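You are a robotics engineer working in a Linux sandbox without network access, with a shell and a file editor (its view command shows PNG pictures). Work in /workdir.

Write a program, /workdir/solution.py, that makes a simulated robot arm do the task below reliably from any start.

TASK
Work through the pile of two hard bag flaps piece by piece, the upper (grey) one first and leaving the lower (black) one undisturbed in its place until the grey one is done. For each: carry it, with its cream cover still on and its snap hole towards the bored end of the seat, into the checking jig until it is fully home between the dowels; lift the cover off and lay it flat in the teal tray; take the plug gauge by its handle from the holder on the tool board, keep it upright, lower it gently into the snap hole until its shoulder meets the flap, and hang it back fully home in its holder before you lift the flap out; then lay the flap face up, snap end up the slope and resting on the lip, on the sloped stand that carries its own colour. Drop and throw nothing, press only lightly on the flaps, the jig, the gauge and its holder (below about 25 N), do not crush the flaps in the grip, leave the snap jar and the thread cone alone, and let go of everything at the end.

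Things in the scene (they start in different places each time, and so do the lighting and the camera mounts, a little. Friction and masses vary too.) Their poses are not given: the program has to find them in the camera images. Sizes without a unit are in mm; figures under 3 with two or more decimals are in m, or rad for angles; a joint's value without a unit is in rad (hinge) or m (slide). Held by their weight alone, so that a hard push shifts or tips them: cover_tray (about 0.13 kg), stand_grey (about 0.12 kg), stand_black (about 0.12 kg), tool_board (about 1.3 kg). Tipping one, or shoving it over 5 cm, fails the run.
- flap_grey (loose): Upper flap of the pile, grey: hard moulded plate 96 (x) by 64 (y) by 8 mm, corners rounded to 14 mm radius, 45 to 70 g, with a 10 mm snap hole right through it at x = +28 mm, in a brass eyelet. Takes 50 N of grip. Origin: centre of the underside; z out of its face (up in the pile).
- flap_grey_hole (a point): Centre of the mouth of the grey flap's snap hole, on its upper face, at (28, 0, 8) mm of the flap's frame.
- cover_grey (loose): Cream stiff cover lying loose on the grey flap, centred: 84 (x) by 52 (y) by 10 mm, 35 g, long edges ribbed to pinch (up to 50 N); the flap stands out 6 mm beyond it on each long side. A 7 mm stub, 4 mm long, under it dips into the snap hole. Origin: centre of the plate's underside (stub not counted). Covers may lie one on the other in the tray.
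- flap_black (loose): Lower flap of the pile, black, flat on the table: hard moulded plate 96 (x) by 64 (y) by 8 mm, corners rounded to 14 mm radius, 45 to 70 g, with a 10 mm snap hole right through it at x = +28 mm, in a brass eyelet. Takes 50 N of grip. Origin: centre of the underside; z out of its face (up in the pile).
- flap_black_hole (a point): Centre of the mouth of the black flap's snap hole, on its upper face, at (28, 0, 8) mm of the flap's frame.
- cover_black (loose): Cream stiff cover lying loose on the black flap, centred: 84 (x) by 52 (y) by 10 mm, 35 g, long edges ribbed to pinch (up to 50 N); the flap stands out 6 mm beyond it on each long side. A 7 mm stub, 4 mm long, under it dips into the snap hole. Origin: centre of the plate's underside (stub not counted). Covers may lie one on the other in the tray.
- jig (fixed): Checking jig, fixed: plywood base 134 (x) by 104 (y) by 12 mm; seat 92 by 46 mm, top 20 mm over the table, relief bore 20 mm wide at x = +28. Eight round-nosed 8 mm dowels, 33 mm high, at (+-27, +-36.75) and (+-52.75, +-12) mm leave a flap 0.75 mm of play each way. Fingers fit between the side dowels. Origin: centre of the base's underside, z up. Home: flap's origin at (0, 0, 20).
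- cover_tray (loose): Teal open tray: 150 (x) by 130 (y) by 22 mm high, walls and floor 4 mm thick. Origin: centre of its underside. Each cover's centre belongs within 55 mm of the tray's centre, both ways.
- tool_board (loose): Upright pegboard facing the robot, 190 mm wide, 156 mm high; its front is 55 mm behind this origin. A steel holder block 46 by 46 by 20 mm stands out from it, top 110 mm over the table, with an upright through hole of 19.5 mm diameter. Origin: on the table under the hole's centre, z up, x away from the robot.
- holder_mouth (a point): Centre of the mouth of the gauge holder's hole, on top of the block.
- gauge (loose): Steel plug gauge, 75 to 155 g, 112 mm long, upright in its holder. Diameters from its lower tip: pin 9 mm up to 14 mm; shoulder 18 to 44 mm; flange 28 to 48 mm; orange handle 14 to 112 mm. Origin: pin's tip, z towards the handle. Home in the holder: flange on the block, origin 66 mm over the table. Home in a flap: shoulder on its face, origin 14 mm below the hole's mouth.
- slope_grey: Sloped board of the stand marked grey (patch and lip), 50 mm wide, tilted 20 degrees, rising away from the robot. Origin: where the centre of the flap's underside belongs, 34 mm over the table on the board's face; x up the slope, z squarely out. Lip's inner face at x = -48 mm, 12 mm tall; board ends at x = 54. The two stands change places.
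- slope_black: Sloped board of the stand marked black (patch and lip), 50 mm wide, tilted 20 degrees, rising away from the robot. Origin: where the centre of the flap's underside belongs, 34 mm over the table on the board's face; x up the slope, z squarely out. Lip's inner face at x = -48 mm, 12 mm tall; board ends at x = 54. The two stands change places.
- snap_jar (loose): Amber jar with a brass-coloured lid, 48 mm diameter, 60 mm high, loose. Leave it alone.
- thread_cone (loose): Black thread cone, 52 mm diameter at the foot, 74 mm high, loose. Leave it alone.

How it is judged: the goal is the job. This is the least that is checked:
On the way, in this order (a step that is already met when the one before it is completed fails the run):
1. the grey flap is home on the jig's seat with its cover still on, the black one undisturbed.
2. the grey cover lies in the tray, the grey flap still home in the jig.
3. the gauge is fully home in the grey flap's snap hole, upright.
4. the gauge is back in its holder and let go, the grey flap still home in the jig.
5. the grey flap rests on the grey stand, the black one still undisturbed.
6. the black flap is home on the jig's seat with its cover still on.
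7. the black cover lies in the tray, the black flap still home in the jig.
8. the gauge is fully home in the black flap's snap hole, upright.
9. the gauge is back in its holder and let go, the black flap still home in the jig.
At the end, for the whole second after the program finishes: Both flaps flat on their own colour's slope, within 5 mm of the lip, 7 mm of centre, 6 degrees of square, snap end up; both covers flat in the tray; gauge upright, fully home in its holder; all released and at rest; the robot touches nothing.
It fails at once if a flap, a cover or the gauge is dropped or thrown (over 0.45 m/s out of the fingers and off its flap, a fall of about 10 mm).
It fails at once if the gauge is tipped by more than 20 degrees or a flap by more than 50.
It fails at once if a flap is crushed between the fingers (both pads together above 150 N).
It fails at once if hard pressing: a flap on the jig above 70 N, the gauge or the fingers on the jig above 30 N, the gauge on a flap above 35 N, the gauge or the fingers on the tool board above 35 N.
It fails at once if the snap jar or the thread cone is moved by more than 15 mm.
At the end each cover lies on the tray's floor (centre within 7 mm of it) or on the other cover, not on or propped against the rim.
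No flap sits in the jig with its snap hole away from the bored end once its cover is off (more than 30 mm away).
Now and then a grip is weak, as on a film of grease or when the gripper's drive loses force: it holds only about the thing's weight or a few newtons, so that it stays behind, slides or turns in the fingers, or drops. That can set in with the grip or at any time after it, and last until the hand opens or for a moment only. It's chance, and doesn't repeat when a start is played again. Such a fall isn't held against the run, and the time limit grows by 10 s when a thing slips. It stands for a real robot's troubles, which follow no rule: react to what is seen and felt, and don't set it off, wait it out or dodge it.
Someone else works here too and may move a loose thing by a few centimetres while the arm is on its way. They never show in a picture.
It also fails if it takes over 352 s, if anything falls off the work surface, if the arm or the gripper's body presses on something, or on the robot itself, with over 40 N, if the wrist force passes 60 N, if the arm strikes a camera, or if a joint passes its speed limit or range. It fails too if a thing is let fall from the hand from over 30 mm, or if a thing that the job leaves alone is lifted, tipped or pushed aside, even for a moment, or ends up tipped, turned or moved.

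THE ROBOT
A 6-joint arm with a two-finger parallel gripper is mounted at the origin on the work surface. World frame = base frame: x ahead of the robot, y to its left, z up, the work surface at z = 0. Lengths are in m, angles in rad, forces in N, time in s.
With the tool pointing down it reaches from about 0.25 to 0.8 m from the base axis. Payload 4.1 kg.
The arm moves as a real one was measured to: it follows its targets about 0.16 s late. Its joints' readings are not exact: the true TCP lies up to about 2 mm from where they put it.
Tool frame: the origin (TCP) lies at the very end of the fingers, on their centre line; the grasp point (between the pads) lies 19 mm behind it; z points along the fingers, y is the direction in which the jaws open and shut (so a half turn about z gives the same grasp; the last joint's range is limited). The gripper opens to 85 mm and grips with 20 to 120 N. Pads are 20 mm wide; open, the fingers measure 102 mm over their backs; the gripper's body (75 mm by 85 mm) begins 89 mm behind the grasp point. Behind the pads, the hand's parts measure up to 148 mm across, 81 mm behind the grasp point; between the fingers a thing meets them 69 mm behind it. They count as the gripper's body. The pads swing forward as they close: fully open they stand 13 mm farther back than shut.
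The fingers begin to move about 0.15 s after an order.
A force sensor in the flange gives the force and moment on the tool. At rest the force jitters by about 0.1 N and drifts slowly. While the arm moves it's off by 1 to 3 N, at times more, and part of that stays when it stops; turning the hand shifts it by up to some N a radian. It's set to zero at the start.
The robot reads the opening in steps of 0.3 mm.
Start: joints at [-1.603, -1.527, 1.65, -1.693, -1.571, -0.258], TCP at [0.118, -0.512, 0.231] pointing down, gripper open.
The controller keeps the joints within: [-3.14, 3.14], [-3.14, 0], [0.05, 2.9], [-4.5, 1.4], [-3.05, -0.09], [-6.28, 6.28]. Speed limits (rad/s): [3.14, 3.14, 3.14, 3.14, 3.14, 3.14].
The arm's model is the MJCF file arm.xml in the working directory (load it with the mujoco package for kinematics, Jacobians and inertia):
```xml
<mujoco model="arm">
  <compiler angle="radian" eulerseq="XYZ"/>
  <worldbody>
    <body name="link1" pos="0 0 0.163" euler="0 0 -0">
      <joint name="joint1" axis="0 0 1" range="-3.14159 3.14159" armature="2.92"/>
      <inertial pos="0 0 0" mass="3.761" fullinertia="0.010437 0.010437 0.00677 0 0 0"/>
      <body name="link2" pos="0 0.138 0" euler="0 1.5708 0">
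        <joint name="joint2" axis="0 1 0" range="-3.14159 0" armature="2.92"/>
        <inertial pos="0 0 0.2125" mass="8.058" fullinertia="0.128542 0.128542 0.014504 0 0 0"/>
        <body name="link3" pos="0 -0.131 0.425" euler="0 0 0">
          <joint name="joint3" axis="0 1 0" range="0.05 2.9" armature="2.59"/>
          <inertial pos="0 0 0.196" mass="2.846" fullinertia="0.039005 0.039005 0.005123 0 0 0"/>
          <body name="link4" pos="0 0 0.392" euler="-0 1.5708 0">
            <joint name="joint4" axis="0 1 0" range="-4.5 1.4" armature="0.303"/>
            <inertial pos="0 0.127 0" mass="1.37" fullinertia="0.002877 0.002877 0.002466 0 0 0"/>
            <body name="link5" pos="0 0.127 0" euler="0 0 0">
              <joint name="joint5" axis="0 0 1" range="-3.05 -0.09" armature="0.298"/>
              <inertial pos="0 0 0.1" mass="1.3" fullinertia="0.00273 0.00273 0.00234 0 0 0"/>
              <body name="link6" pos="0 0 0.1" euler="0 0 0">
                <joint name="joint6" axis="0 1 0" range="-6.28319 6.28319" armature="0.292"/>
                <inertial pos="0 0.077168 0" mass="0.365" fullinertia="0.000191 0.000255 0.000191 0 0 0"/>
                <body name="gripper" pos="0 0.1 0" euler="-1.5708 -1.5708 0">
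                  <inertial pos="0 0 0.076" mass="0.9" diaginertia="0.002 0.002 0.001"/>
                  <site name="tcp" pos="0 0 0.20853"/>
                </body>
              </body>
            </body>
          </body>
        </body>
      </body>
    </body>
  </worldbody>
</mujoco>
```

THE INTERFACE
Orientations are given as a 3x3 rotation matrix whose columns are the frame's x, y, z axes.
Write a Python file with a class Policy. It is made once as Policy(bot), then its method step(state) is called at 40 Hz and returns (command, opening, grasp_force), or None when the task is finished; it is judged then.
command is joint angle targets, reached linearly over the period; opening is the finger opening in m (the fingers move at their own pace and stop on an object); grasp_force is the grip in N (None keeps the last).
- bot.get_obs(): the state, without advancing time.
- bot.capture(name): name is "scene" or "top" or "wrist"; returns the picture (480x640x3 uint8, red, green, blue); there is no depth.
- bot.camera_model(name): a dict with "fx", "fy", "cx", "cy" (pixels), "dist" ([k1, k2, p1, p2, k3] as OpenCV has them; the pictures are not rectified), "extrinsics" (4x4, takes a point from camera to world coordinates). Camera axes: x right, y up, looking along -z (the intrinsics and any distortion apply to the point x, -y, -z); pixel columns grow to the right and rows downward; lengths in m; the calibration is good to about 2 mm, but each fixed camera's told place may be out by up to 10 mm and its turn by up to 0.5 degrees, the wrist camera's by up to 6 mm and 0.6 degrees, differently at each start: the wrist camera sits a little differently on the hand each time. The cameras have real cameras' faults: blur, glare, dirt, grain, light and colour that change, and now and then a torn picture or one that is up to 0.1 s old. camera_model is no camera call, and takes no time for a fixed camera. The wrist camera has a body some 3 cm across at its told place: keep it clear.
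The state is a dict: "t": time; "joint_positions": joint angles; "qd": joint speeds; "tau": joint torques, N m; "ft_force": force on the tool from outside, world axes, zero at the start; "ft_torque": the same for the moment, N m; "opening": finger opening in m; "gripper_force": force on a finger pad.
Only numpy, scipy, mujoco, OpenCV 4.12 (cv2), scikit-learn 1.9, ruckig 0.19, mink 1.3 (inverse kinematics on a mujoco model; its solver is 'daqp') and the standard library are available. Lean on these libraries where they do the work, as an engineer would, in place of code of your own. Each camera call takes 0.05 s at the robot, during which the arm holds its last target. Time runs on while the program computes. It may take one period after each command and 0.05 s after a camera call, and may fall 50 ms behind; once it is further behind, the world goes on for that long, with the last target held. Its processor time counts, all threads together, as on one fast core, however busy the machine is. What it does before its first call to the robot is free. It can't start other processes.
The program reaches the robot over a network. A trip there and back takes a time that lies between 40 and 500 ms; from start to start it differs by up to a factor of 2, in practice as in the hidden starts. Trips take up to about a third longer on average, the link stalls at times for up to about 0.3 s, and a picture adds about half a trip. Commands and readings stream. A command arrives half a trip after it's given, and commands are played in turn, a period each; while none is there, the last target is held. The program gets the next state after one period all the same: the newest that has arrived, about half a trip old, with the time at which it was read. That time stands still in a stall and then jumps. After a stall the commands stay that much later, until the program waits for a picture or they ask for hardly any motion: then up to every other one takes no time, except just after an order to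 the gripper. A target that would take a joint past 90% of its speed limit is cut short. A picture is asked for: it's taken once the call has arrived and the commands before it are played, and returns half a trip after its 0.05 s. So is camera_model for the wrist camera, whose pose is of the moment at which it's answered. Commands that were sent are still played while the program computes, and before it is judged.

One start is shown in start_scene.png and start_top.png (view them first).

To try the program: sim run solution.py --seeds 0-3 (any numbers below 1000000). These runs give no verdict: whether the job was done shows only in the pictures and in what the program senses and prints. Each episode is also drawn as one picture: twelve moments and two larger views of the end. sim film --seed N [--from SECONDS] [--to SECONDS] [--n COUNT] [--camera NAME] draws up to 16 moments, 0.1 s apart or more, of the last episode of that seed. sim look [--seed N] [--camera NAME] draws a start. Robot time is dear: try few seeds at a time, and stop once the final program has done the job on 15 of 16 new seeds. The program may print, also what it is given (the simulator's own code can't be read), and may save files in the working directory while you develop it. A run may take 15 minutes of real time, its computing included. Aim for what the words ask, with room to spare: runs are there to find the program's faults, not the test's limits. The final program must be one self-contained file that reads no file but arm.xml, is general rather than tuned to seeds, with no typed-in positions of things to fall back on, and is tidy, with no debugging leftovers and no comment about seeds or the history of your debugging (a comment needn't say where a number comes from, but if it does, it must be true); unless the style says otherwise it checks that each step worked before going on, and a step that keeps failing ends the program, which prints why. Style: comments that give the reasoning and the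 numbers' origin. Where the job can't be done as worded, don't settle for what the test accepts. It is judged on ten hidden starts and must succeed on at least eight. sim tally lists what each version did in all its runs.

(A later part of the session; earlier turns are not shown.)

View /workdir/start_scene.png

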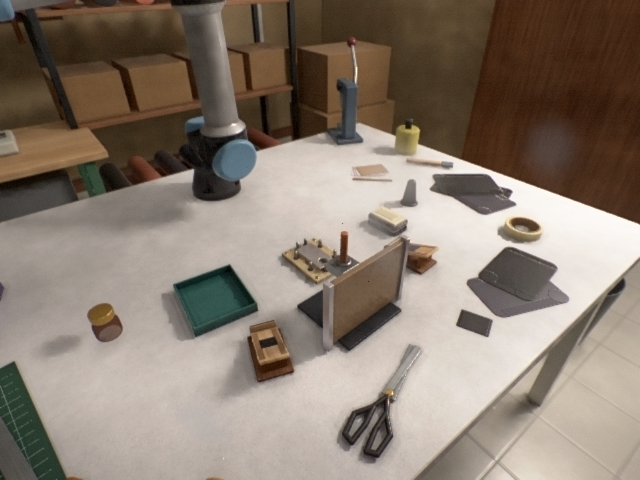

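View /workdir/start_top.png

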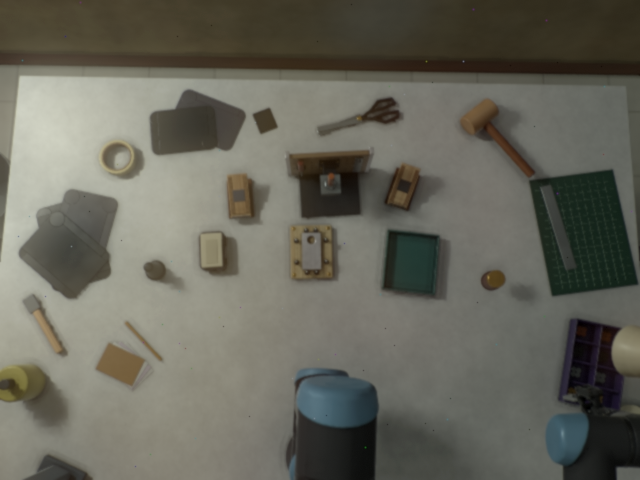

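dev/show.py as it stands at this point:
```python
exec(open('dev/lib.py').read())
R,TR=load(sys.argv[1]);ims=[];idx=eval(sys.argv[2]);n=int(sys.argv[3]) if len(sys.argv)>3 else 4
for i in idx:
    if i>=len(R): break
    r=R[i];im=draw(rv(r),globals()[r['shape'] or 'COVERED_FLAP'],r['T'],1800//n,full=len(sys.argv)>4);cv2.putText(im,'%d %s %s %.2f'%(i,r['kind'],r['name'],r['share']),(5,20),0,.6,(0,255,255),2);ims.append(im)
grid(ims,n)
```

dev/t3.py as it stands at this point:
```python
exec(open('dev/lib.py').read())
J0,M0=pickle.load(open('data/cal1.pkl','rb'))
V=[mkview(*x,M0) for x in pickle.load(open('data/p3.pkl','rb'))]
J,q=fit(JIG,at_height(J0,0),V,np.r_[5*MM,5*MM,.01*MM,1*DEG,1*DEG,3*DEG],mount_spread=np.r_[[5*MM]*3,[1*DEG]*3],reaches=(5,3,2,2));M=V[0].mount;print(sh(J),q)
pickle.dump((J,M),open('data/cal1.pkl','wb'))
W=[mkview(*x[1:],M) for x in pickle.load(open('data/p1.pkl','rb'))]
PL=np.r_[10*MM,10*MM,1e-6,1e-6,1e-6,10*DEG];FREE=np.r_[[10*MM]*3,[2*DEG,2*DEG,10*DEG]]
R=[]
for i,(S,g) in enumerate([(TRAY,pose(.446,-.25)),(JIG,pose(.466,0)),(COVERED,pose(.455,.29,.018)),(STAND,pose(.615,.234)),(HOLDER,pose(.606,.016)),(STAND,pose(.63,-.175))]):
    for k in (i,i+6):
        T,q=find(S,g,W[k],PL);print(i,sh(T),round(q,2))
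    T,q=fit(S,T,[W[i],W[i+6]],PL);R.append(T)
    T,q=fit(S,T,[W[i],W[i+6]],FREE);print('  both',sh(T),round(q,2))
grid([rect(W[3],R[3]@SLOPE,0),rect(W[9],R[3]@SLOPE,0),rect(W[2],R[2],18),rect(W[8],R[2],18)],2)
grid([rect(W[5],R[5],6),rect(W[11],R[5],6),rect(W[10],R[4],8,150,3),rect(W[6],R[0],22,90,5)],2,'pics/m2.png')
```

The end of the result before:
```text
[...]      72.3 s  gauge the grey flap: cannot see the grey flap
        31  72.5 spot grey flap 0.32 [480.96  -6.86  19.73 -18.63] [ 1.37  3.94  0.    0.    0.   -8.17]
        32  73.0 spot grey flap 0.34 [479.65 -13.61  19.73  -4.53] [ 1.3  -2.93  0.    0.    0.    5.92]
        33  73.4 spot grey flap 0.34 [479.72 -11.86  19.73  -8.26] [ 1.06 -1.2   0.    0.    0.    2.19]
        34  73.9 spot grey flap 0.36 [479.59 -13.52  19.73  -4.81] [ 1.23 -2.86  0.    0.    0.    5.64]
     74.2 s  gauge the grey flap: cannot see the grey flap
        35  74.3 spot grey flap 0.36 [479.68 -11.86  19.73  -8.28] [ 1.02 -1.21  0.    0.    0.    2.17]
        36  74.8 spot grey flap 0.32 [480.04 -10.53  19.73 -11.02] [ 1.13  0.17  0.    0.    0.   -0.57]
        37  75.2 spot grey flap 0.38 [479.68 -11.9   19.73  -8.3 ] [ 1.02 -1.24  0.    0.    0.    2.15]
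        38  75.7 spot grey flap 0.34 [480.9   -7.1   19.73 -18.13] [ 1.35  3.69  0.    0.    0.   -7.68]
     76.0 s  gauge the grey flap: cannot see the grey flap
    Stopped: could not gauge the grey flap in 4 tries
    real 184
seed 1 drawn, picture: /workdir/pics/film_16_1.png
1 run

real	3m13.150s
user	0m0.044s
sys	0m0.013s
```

```bash
cd /workdir; python dev/show.py 219820 "range(12,24)" 4; cat > dev/t5.py <<'E'
exec(open('dev/lib.py').read())
R,TR=load(219820)
for r in TR[(TR[:,0]>35.5)&(TR[:,0]<41.5)][::4]: print(r[0],r[3]*1e3,r[4:7],r[7]*1e3,round(r[8],1),r[12:15])
E
python dev/t5.py
```

View /workdir/pics/m.png

```text
35.525 30.091867460622368 [ 1.601  3.947 -0.277] 61.722 32.8 [ 0.014 -0.015  0.073]
35.625 27.494695349324694 [ 1.566  3.667 -0.773] 61.722 32.8 [ 0.021 -0.009  0.072]
35.725 25.454264421568396 [ 1.152  3.977 -0.566] 61.722 32.8 [ 0.018 -0.01   0.078]
35.825 24.596651056198294 [ 1.208  4.46  -0.377] 61.722 32.8 [ 0.014 -0.012  0.073]
35.9167 24.340926437051934 [ 1.146  4.017 -0.313] 61.722 32.8 [ 0.03  -0.029  0.068]
36.025 24.249661169701177 [ 1.121  4.123 -0.167] 61.722 32.8 [ 0.027 -0.01   0.06 ]
36.125 24.233034860893483 [ 1.145  3.98  -0.165] 61.722 32.8 [ 0.024 -0.009  0.089]
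36.2 24.225090490540445 [ 0.97   4.026 -0.267] 61.722 32.8 [ 0.014 -0.026  0.07 ]
36.325 24.222674539008725 [ 1.079  3.901 -0.087] 61.722 32.8 [ 0.022 -0.014  0.052]
36.425 24.14419826619471 [ 1.351  3.992 -0.087] 61.722 32.8 [ 0.004 -0.023  0.057]
36.525 23.957927364999716 [ 1.232  3.888 -0.57 ] 61.722 32.8 [0.011 0.002 0.057]
36.625 23.72959063370661 [ 1.253  3.899 -0.637] 61.722 32.8 [ 0.019 -0.012  0.07 ]
36.725 23.502973545161453 [ 1.502  3.957 -0.408] 61.722 32.8 [ 0.02  -0.017  0.059]
36.825 23.27279512543681 [ 1.392  3.639 -0.694] 61.722 32.8 [ 0.011 -0.01   0.076]
36.925 23.03353299067934 [ 1.553  3.291 -0.497] 61.722 32.8 [0.025 0.007 0.072]
37.0167 22.821710397356753 [ 1.579  3.265 -0.407] 61.722 32.8 [ 0.008 -0.016  0.061]
37.125 22.55802670314816 [ 1.36   3.52  -0.569] 61.722 32.8 [ 0.02  -0.022  0.081]
37.225 22.31458883875792 [ 1.51   3.469 -0.542] 61.722 32.8 [ 0.009 -0.005  0.049]
37.325 22.071203511670053 [ 1.653  3.503 -0.521] 61.722 32.8 [ 0.017 -0.019  0.063]
37.425 21.84371700996418 [ 1.739  3.972 -0.925] 61.722 32.8 [ 0.017 -0.002  0.071]
37.525 21.600434771321233 [ 1.727  3.868 -0.91 ] 61.722 32.8 [ 0.006 -0.003  0.063]
37.625 21.361990878120128 [ 1.921  3.642 -0.798] 61.722 32.8 [ 0.025 -0.008  0.059]
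37.725 21.133454101872424 [ 1.593  3.842 -0.886] 61.722 32.8 [ 0.028 -0.013  0.073]
37.8 20.950803864051124 [ 1.709  3.918 -0.821] 61.722 32.8 [0.023 0.007 0.059]
37.9167 20.69234026864153 [ 1.587  4.039 -0.838] 61.722 32.8 [0.033 0.002 0.083]
38.0167 20.458415656747942 [ 1.709  3.994 -0.887] 61.722 32.8 [ 0.012 -0.017  0.072]
38.125 20.18424783123049 [ 1.561  4.045 -0.822] 61.722 32.8 [ 0.022 -0.001  0.087]
38.225 19.933863484218996 [ 2.14   4.129 -1.119] 61.722 32.8 [ 0.021 -0.002  0.083]
38.325 19.692193622672495 [ 2.19   3.571 -1.154] 61.722 32.8 [ 0.03  -0.019  0.072]
38.425 19.462049315597028 [ 2.364  3.368 -1.076] 61.722 32.8 [ 0.013 -0.013  0.071]
38.525 19.229579420659142 [ 1.999  3.592 -0.78 ] 61.722 32.8 [ 0.02  -0.012  0.075]
38.625 18.990433313872234 [ 2.114  3.715 -0.997] 61.722 32.8 [0.016 0.003 0.08 ]
38.725 18.816028665833624 [ 1.975  3.929 -0.645] 61.722 32.8 [ 0.014 -0.022  0.084]
38.825 18.74777283755308 [ 2.26   4.078 -0.705] 61.722 32.8 [ 0.022 -0.004  0.071]
38.925 18.728850987691782 [ 2.22   3.66  -0.669] 61.722 32.8 [ 0.013 -0.011  0.072]
39.025 18.524268139038625 [ 1.842  3.952 -0.356] 61.722 32.8 [ 0.015 -0.009  0.07 ]
39.125 17.289829702907657 [ 2.056  4.367 -0.157] 61.722 32.8 [ 0.018 -0.023  0.083]
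39.2167 15.247247830382449 [ 1.211  4.049 -0.589] 61.722 32.8 [0.015 0.001 0.061]
39.325 13.177057443938821 [ 1.569  4.415 -1.069] 61.722 32.8 [ 0.025 -0.008  0.076]
39.4167 12.412573178441411 [ 1.143  3.758 -0.806] 61.722 32.8 [ 0.013 -0.005  0.076]
39.525 12.125567098526663 [ 1.317  4.007 -0.719] 61.722 32.8 [ 0.005 -0.     0.06 ]
39.625 12.049173678937597 [ 1.336  3.947 -0.463] 61.722 32.8 [ 0.012 -0.002  0.068]
39.725 12.03157356724388 [ 1.39   4.01  -0.724] 61.722 32.8 [ 0.017 -0.003  0.059]
39.8167 12.027243074606147 [ 1.044  3.996 -0.591] 61.722 32.8 [ 0.024 -0.013  0.072]
39.85 12.028440551151403 [ 1.39   4.055 -0.804] 61.722 32.8 [ 0.031 -0.003  0.072]
40.025 11.957492221124605 [ 1.294  3.854 -0.661] 61.722 32.8 [ 0.019 -0.     0.07 ]
40.125 11.875492226106038 [ 1.245  4.036 -0.835] 61.722 32.8 [ 0.021 -0.012  0.073]
40.2 11.77673251693262 [ 1.237  4.094 -0.625] 61.722 32.8 [ 0.025 -0.002  0.072]
40.3083 11.614791566987748 [0.889 4.079 0.059] 61.722 32.9 [0.05  0.05  0.068]
40.4167 11.576491409669403 [-0.003  4.454  2.799] 61.722 33.1 [0.121 0.243 0.072]
40.525 11.549649330802241 [-0.181  4.572  4.834] 61.722 33.3 [0.164 0.41  0.069]
40.6167 11.533686721636432 [-0.473  4.733  6.649] 61.722 33.4 [0.209 0.534 0.088]
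40.725 11.602876338441536 [1.347 3.973 0.288] 61.722 32.9 [ 0.014 -0.087  0.064]
40.8167 11.619132646290248 [ 1.369  4.23  -0.315] 61.722 32.8 [ 0.027 -0.037  0.059]
40.925 11.62004390973867 [ 1.467  4.378 -0.308] 61.722 32.8 [ 0.005 -0.021  0.065]
41.0167 11.625476436749633 [ 1.308  4.499 -0.479] 61.722 32.8 [ 0.017 -0.022  0.075]
41.125 11.618384797920795 [ 1.631  4.245 -0.671] 61.722 32.8 [ 0.028 -0.014  0.069]
41.2167 11.623080638403282 [ 1.688  4.306 -0.788] 61.722 32.8 [ 0.019 -0.022  0.072]
41.325 11.669971601246608 [1.403 4.402 0.584] 75.438 0.0 [0.026 0.001 0.08 ]
41.4167 11.675500448269037 [1.195 4.401 0.343] 75.946 0.0 [ 0.027 -0.011  0.073]
```

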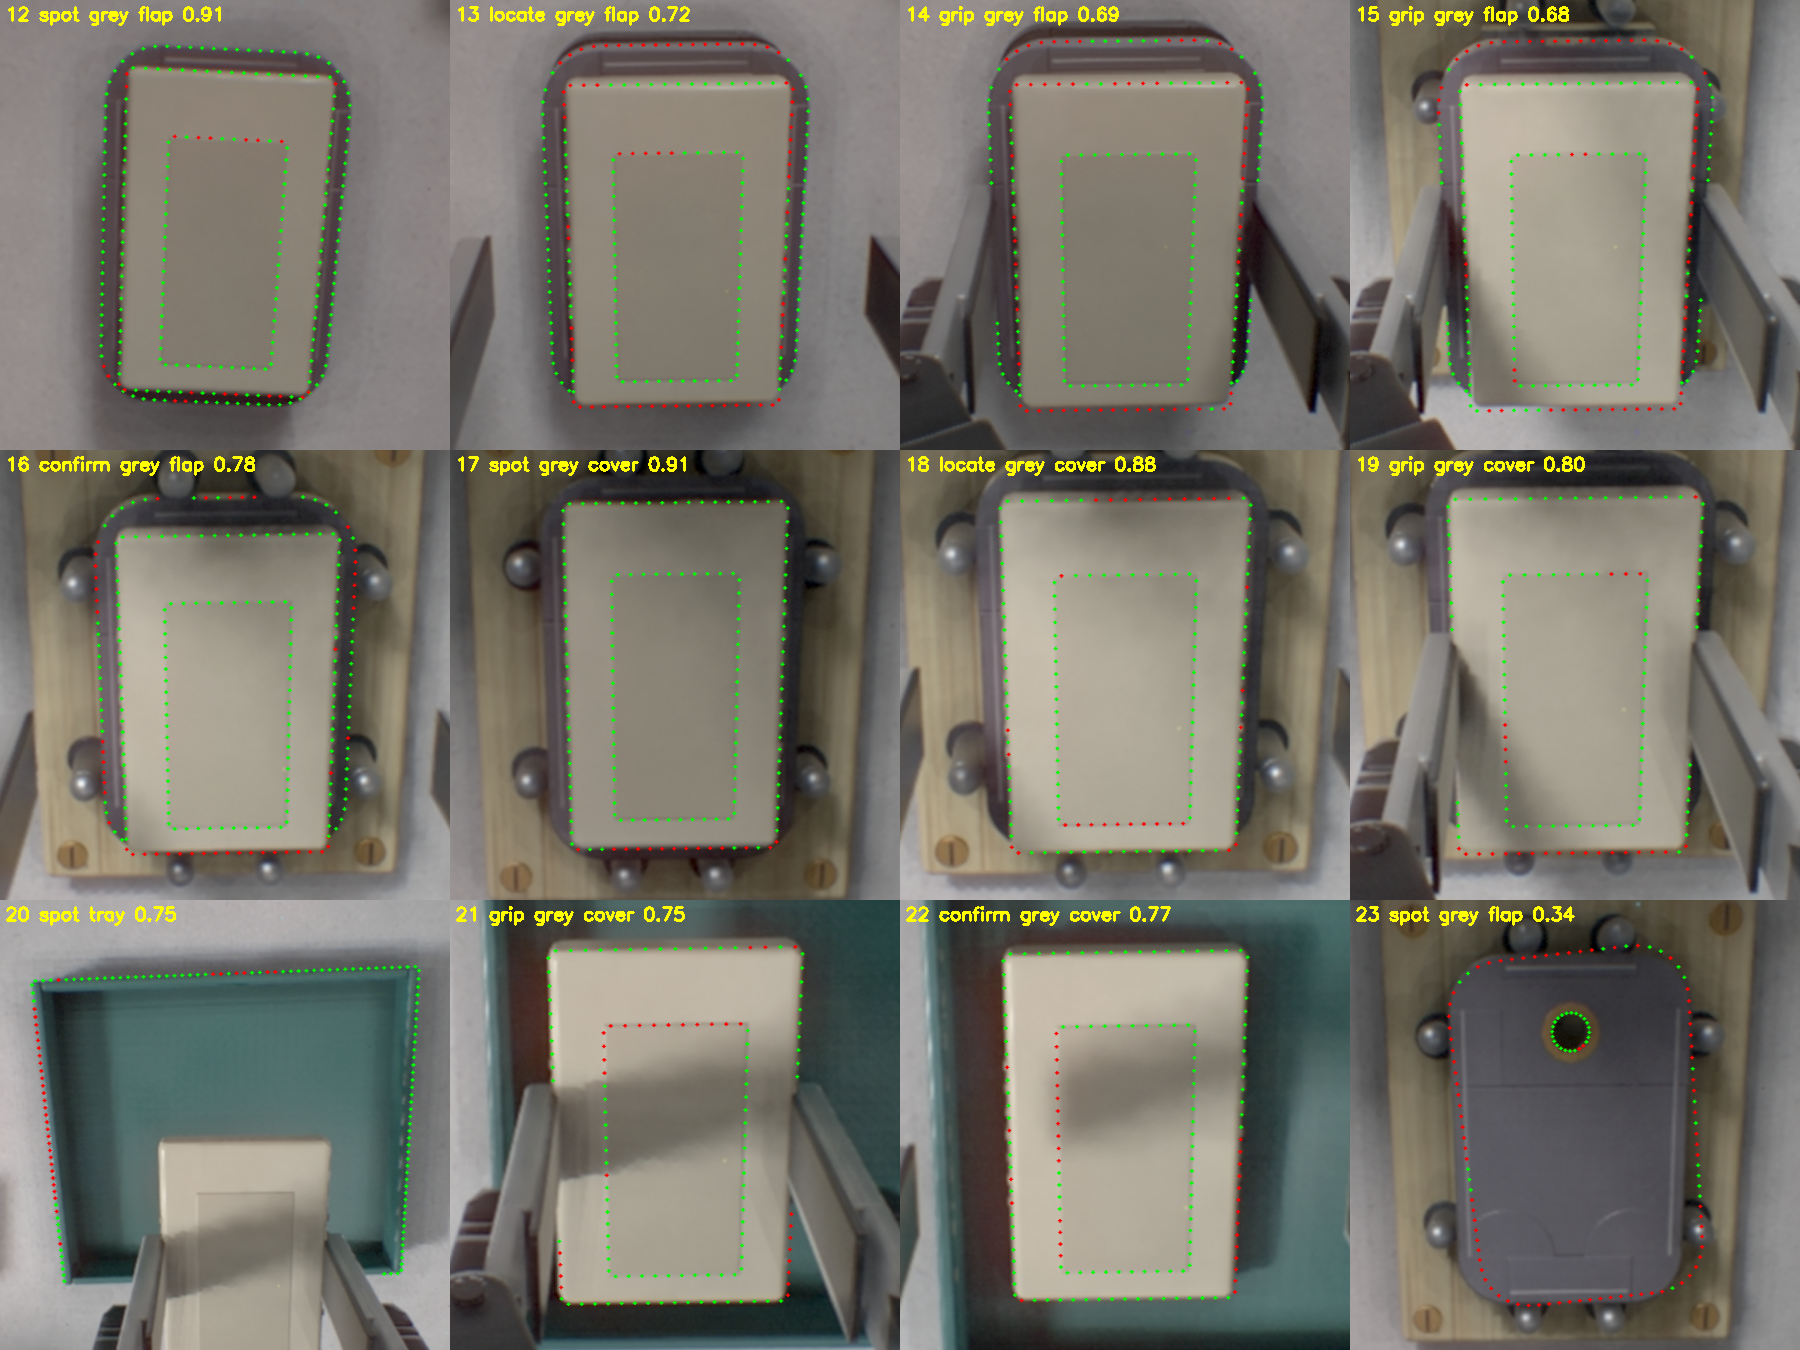

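```bash
cd /workdir; cat > dev/t5.py <<'E'
exec(open('dev/lib.py').read())
R,TR=load(219820)
J,M=pickle.load(open('data/cal1.pkl','rb'))
def groupfit(groups,solids,sets,fixo=(),fixz=()):
    S=Shape();g=[]
    for k,e in enumerate(groups): S.add(e);g+=[k]*len(e.point)
    S.add(solids);g=np.array(g);n=len(groups);Ts=[T for T,_ in sets];tot=0
    for it in range(4):
        Ms=[[v.edges(S,T,3 if it<2 else 2) for v in V] for T,(_,V) in zip(Ts,sets)]
        free=np.ones(2*n+3*len(sets));free[list(fixo)]=0;free[[n+k for k in fixz]]=0
        def st(x): return S.point+S.out*x[:n][g,None]*MM+np.outer(x[n:2*n][g]*MM,[0,0,1]),[T@pose(a*MM,b*MM,0,c*MM) for T,(a,b,c) in zip(Ts,x[2*n:].reshape(-1,3))]
        def res(x):
            P,T_=st(x*free);return np.concatenate([((v.project(apply(T,P[i[ok]]))-uv[ok])*nn[ok]).sum(1) for T,(_,V),M in zip(T_,sets,Ms) for v,(i,uv,nn,ok) in zip(V,M)]+[.3*x[:2*n]])
        x=least_squares(res,np.zeros(len(free)),loss='cauchy',f_scale=.5).x*free;r=res(x);S.point,Ts=st(x);tot=tot+x
    gg=np.concatenate([g[i[ok]] for M in Ms for i,uv,nn,ok in M])
    print('out',tot[:n],'z',tot[n:2*n],'res',np.array([np.median(abs(r[:len(gg)][gg==k])) for k in range(n)]),[sh(T)[:4] for T in Ts]);return S,Ts
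if __name__=='__main__':
  V=lambda *a:[rv(R[i]) for i in a]
  S,Ts=groupfit([Shape().edge(box(60,30,-4),18.2,DARKER),Shape().edge(box(84,52),17,LIGHTER,far_only=True),Shape().edge(box(84,52),9,LIGHTER),Shape().edge(OUTLINE,7,far_only=True),Shape().edge(OUTLINE,1)],Shape().solid(box(82.6,50.6),9,16).solid(rounded(94.6,62.6,13.3),1,6),
   [(at_height(R[13]['T'],.0175),V(12,13)),(R[16]['T'],V(16,17,18)),(raised(R[15]['T'],-.001),V(15))])
  grid([rect(rv(R[17]),Ts[1],18,56,8),rect(rv(R[15]),Ts[2],8,56,8),rect(rv(R[23]),Ts[1],8,56,8),rect(rv(R[23]),Ts[1]@pose(.028),8,14,32)],2)
E
python dev/t5.py
```

View /workdir/pics/m.png

```text
out [-0.007 -0.02   0.534  0.258  0.811] z [ 0.879 -0.829  3.56   0.294  2.645] res [0.158 0.44  0.378 0.25  0.451] [array([464.786, 277.943,  17.5  ,  17.735]), array([479.337, -10.675,  19.729, -10.544]), array([479.644, -10.852,  40.563, -10.629])]
```

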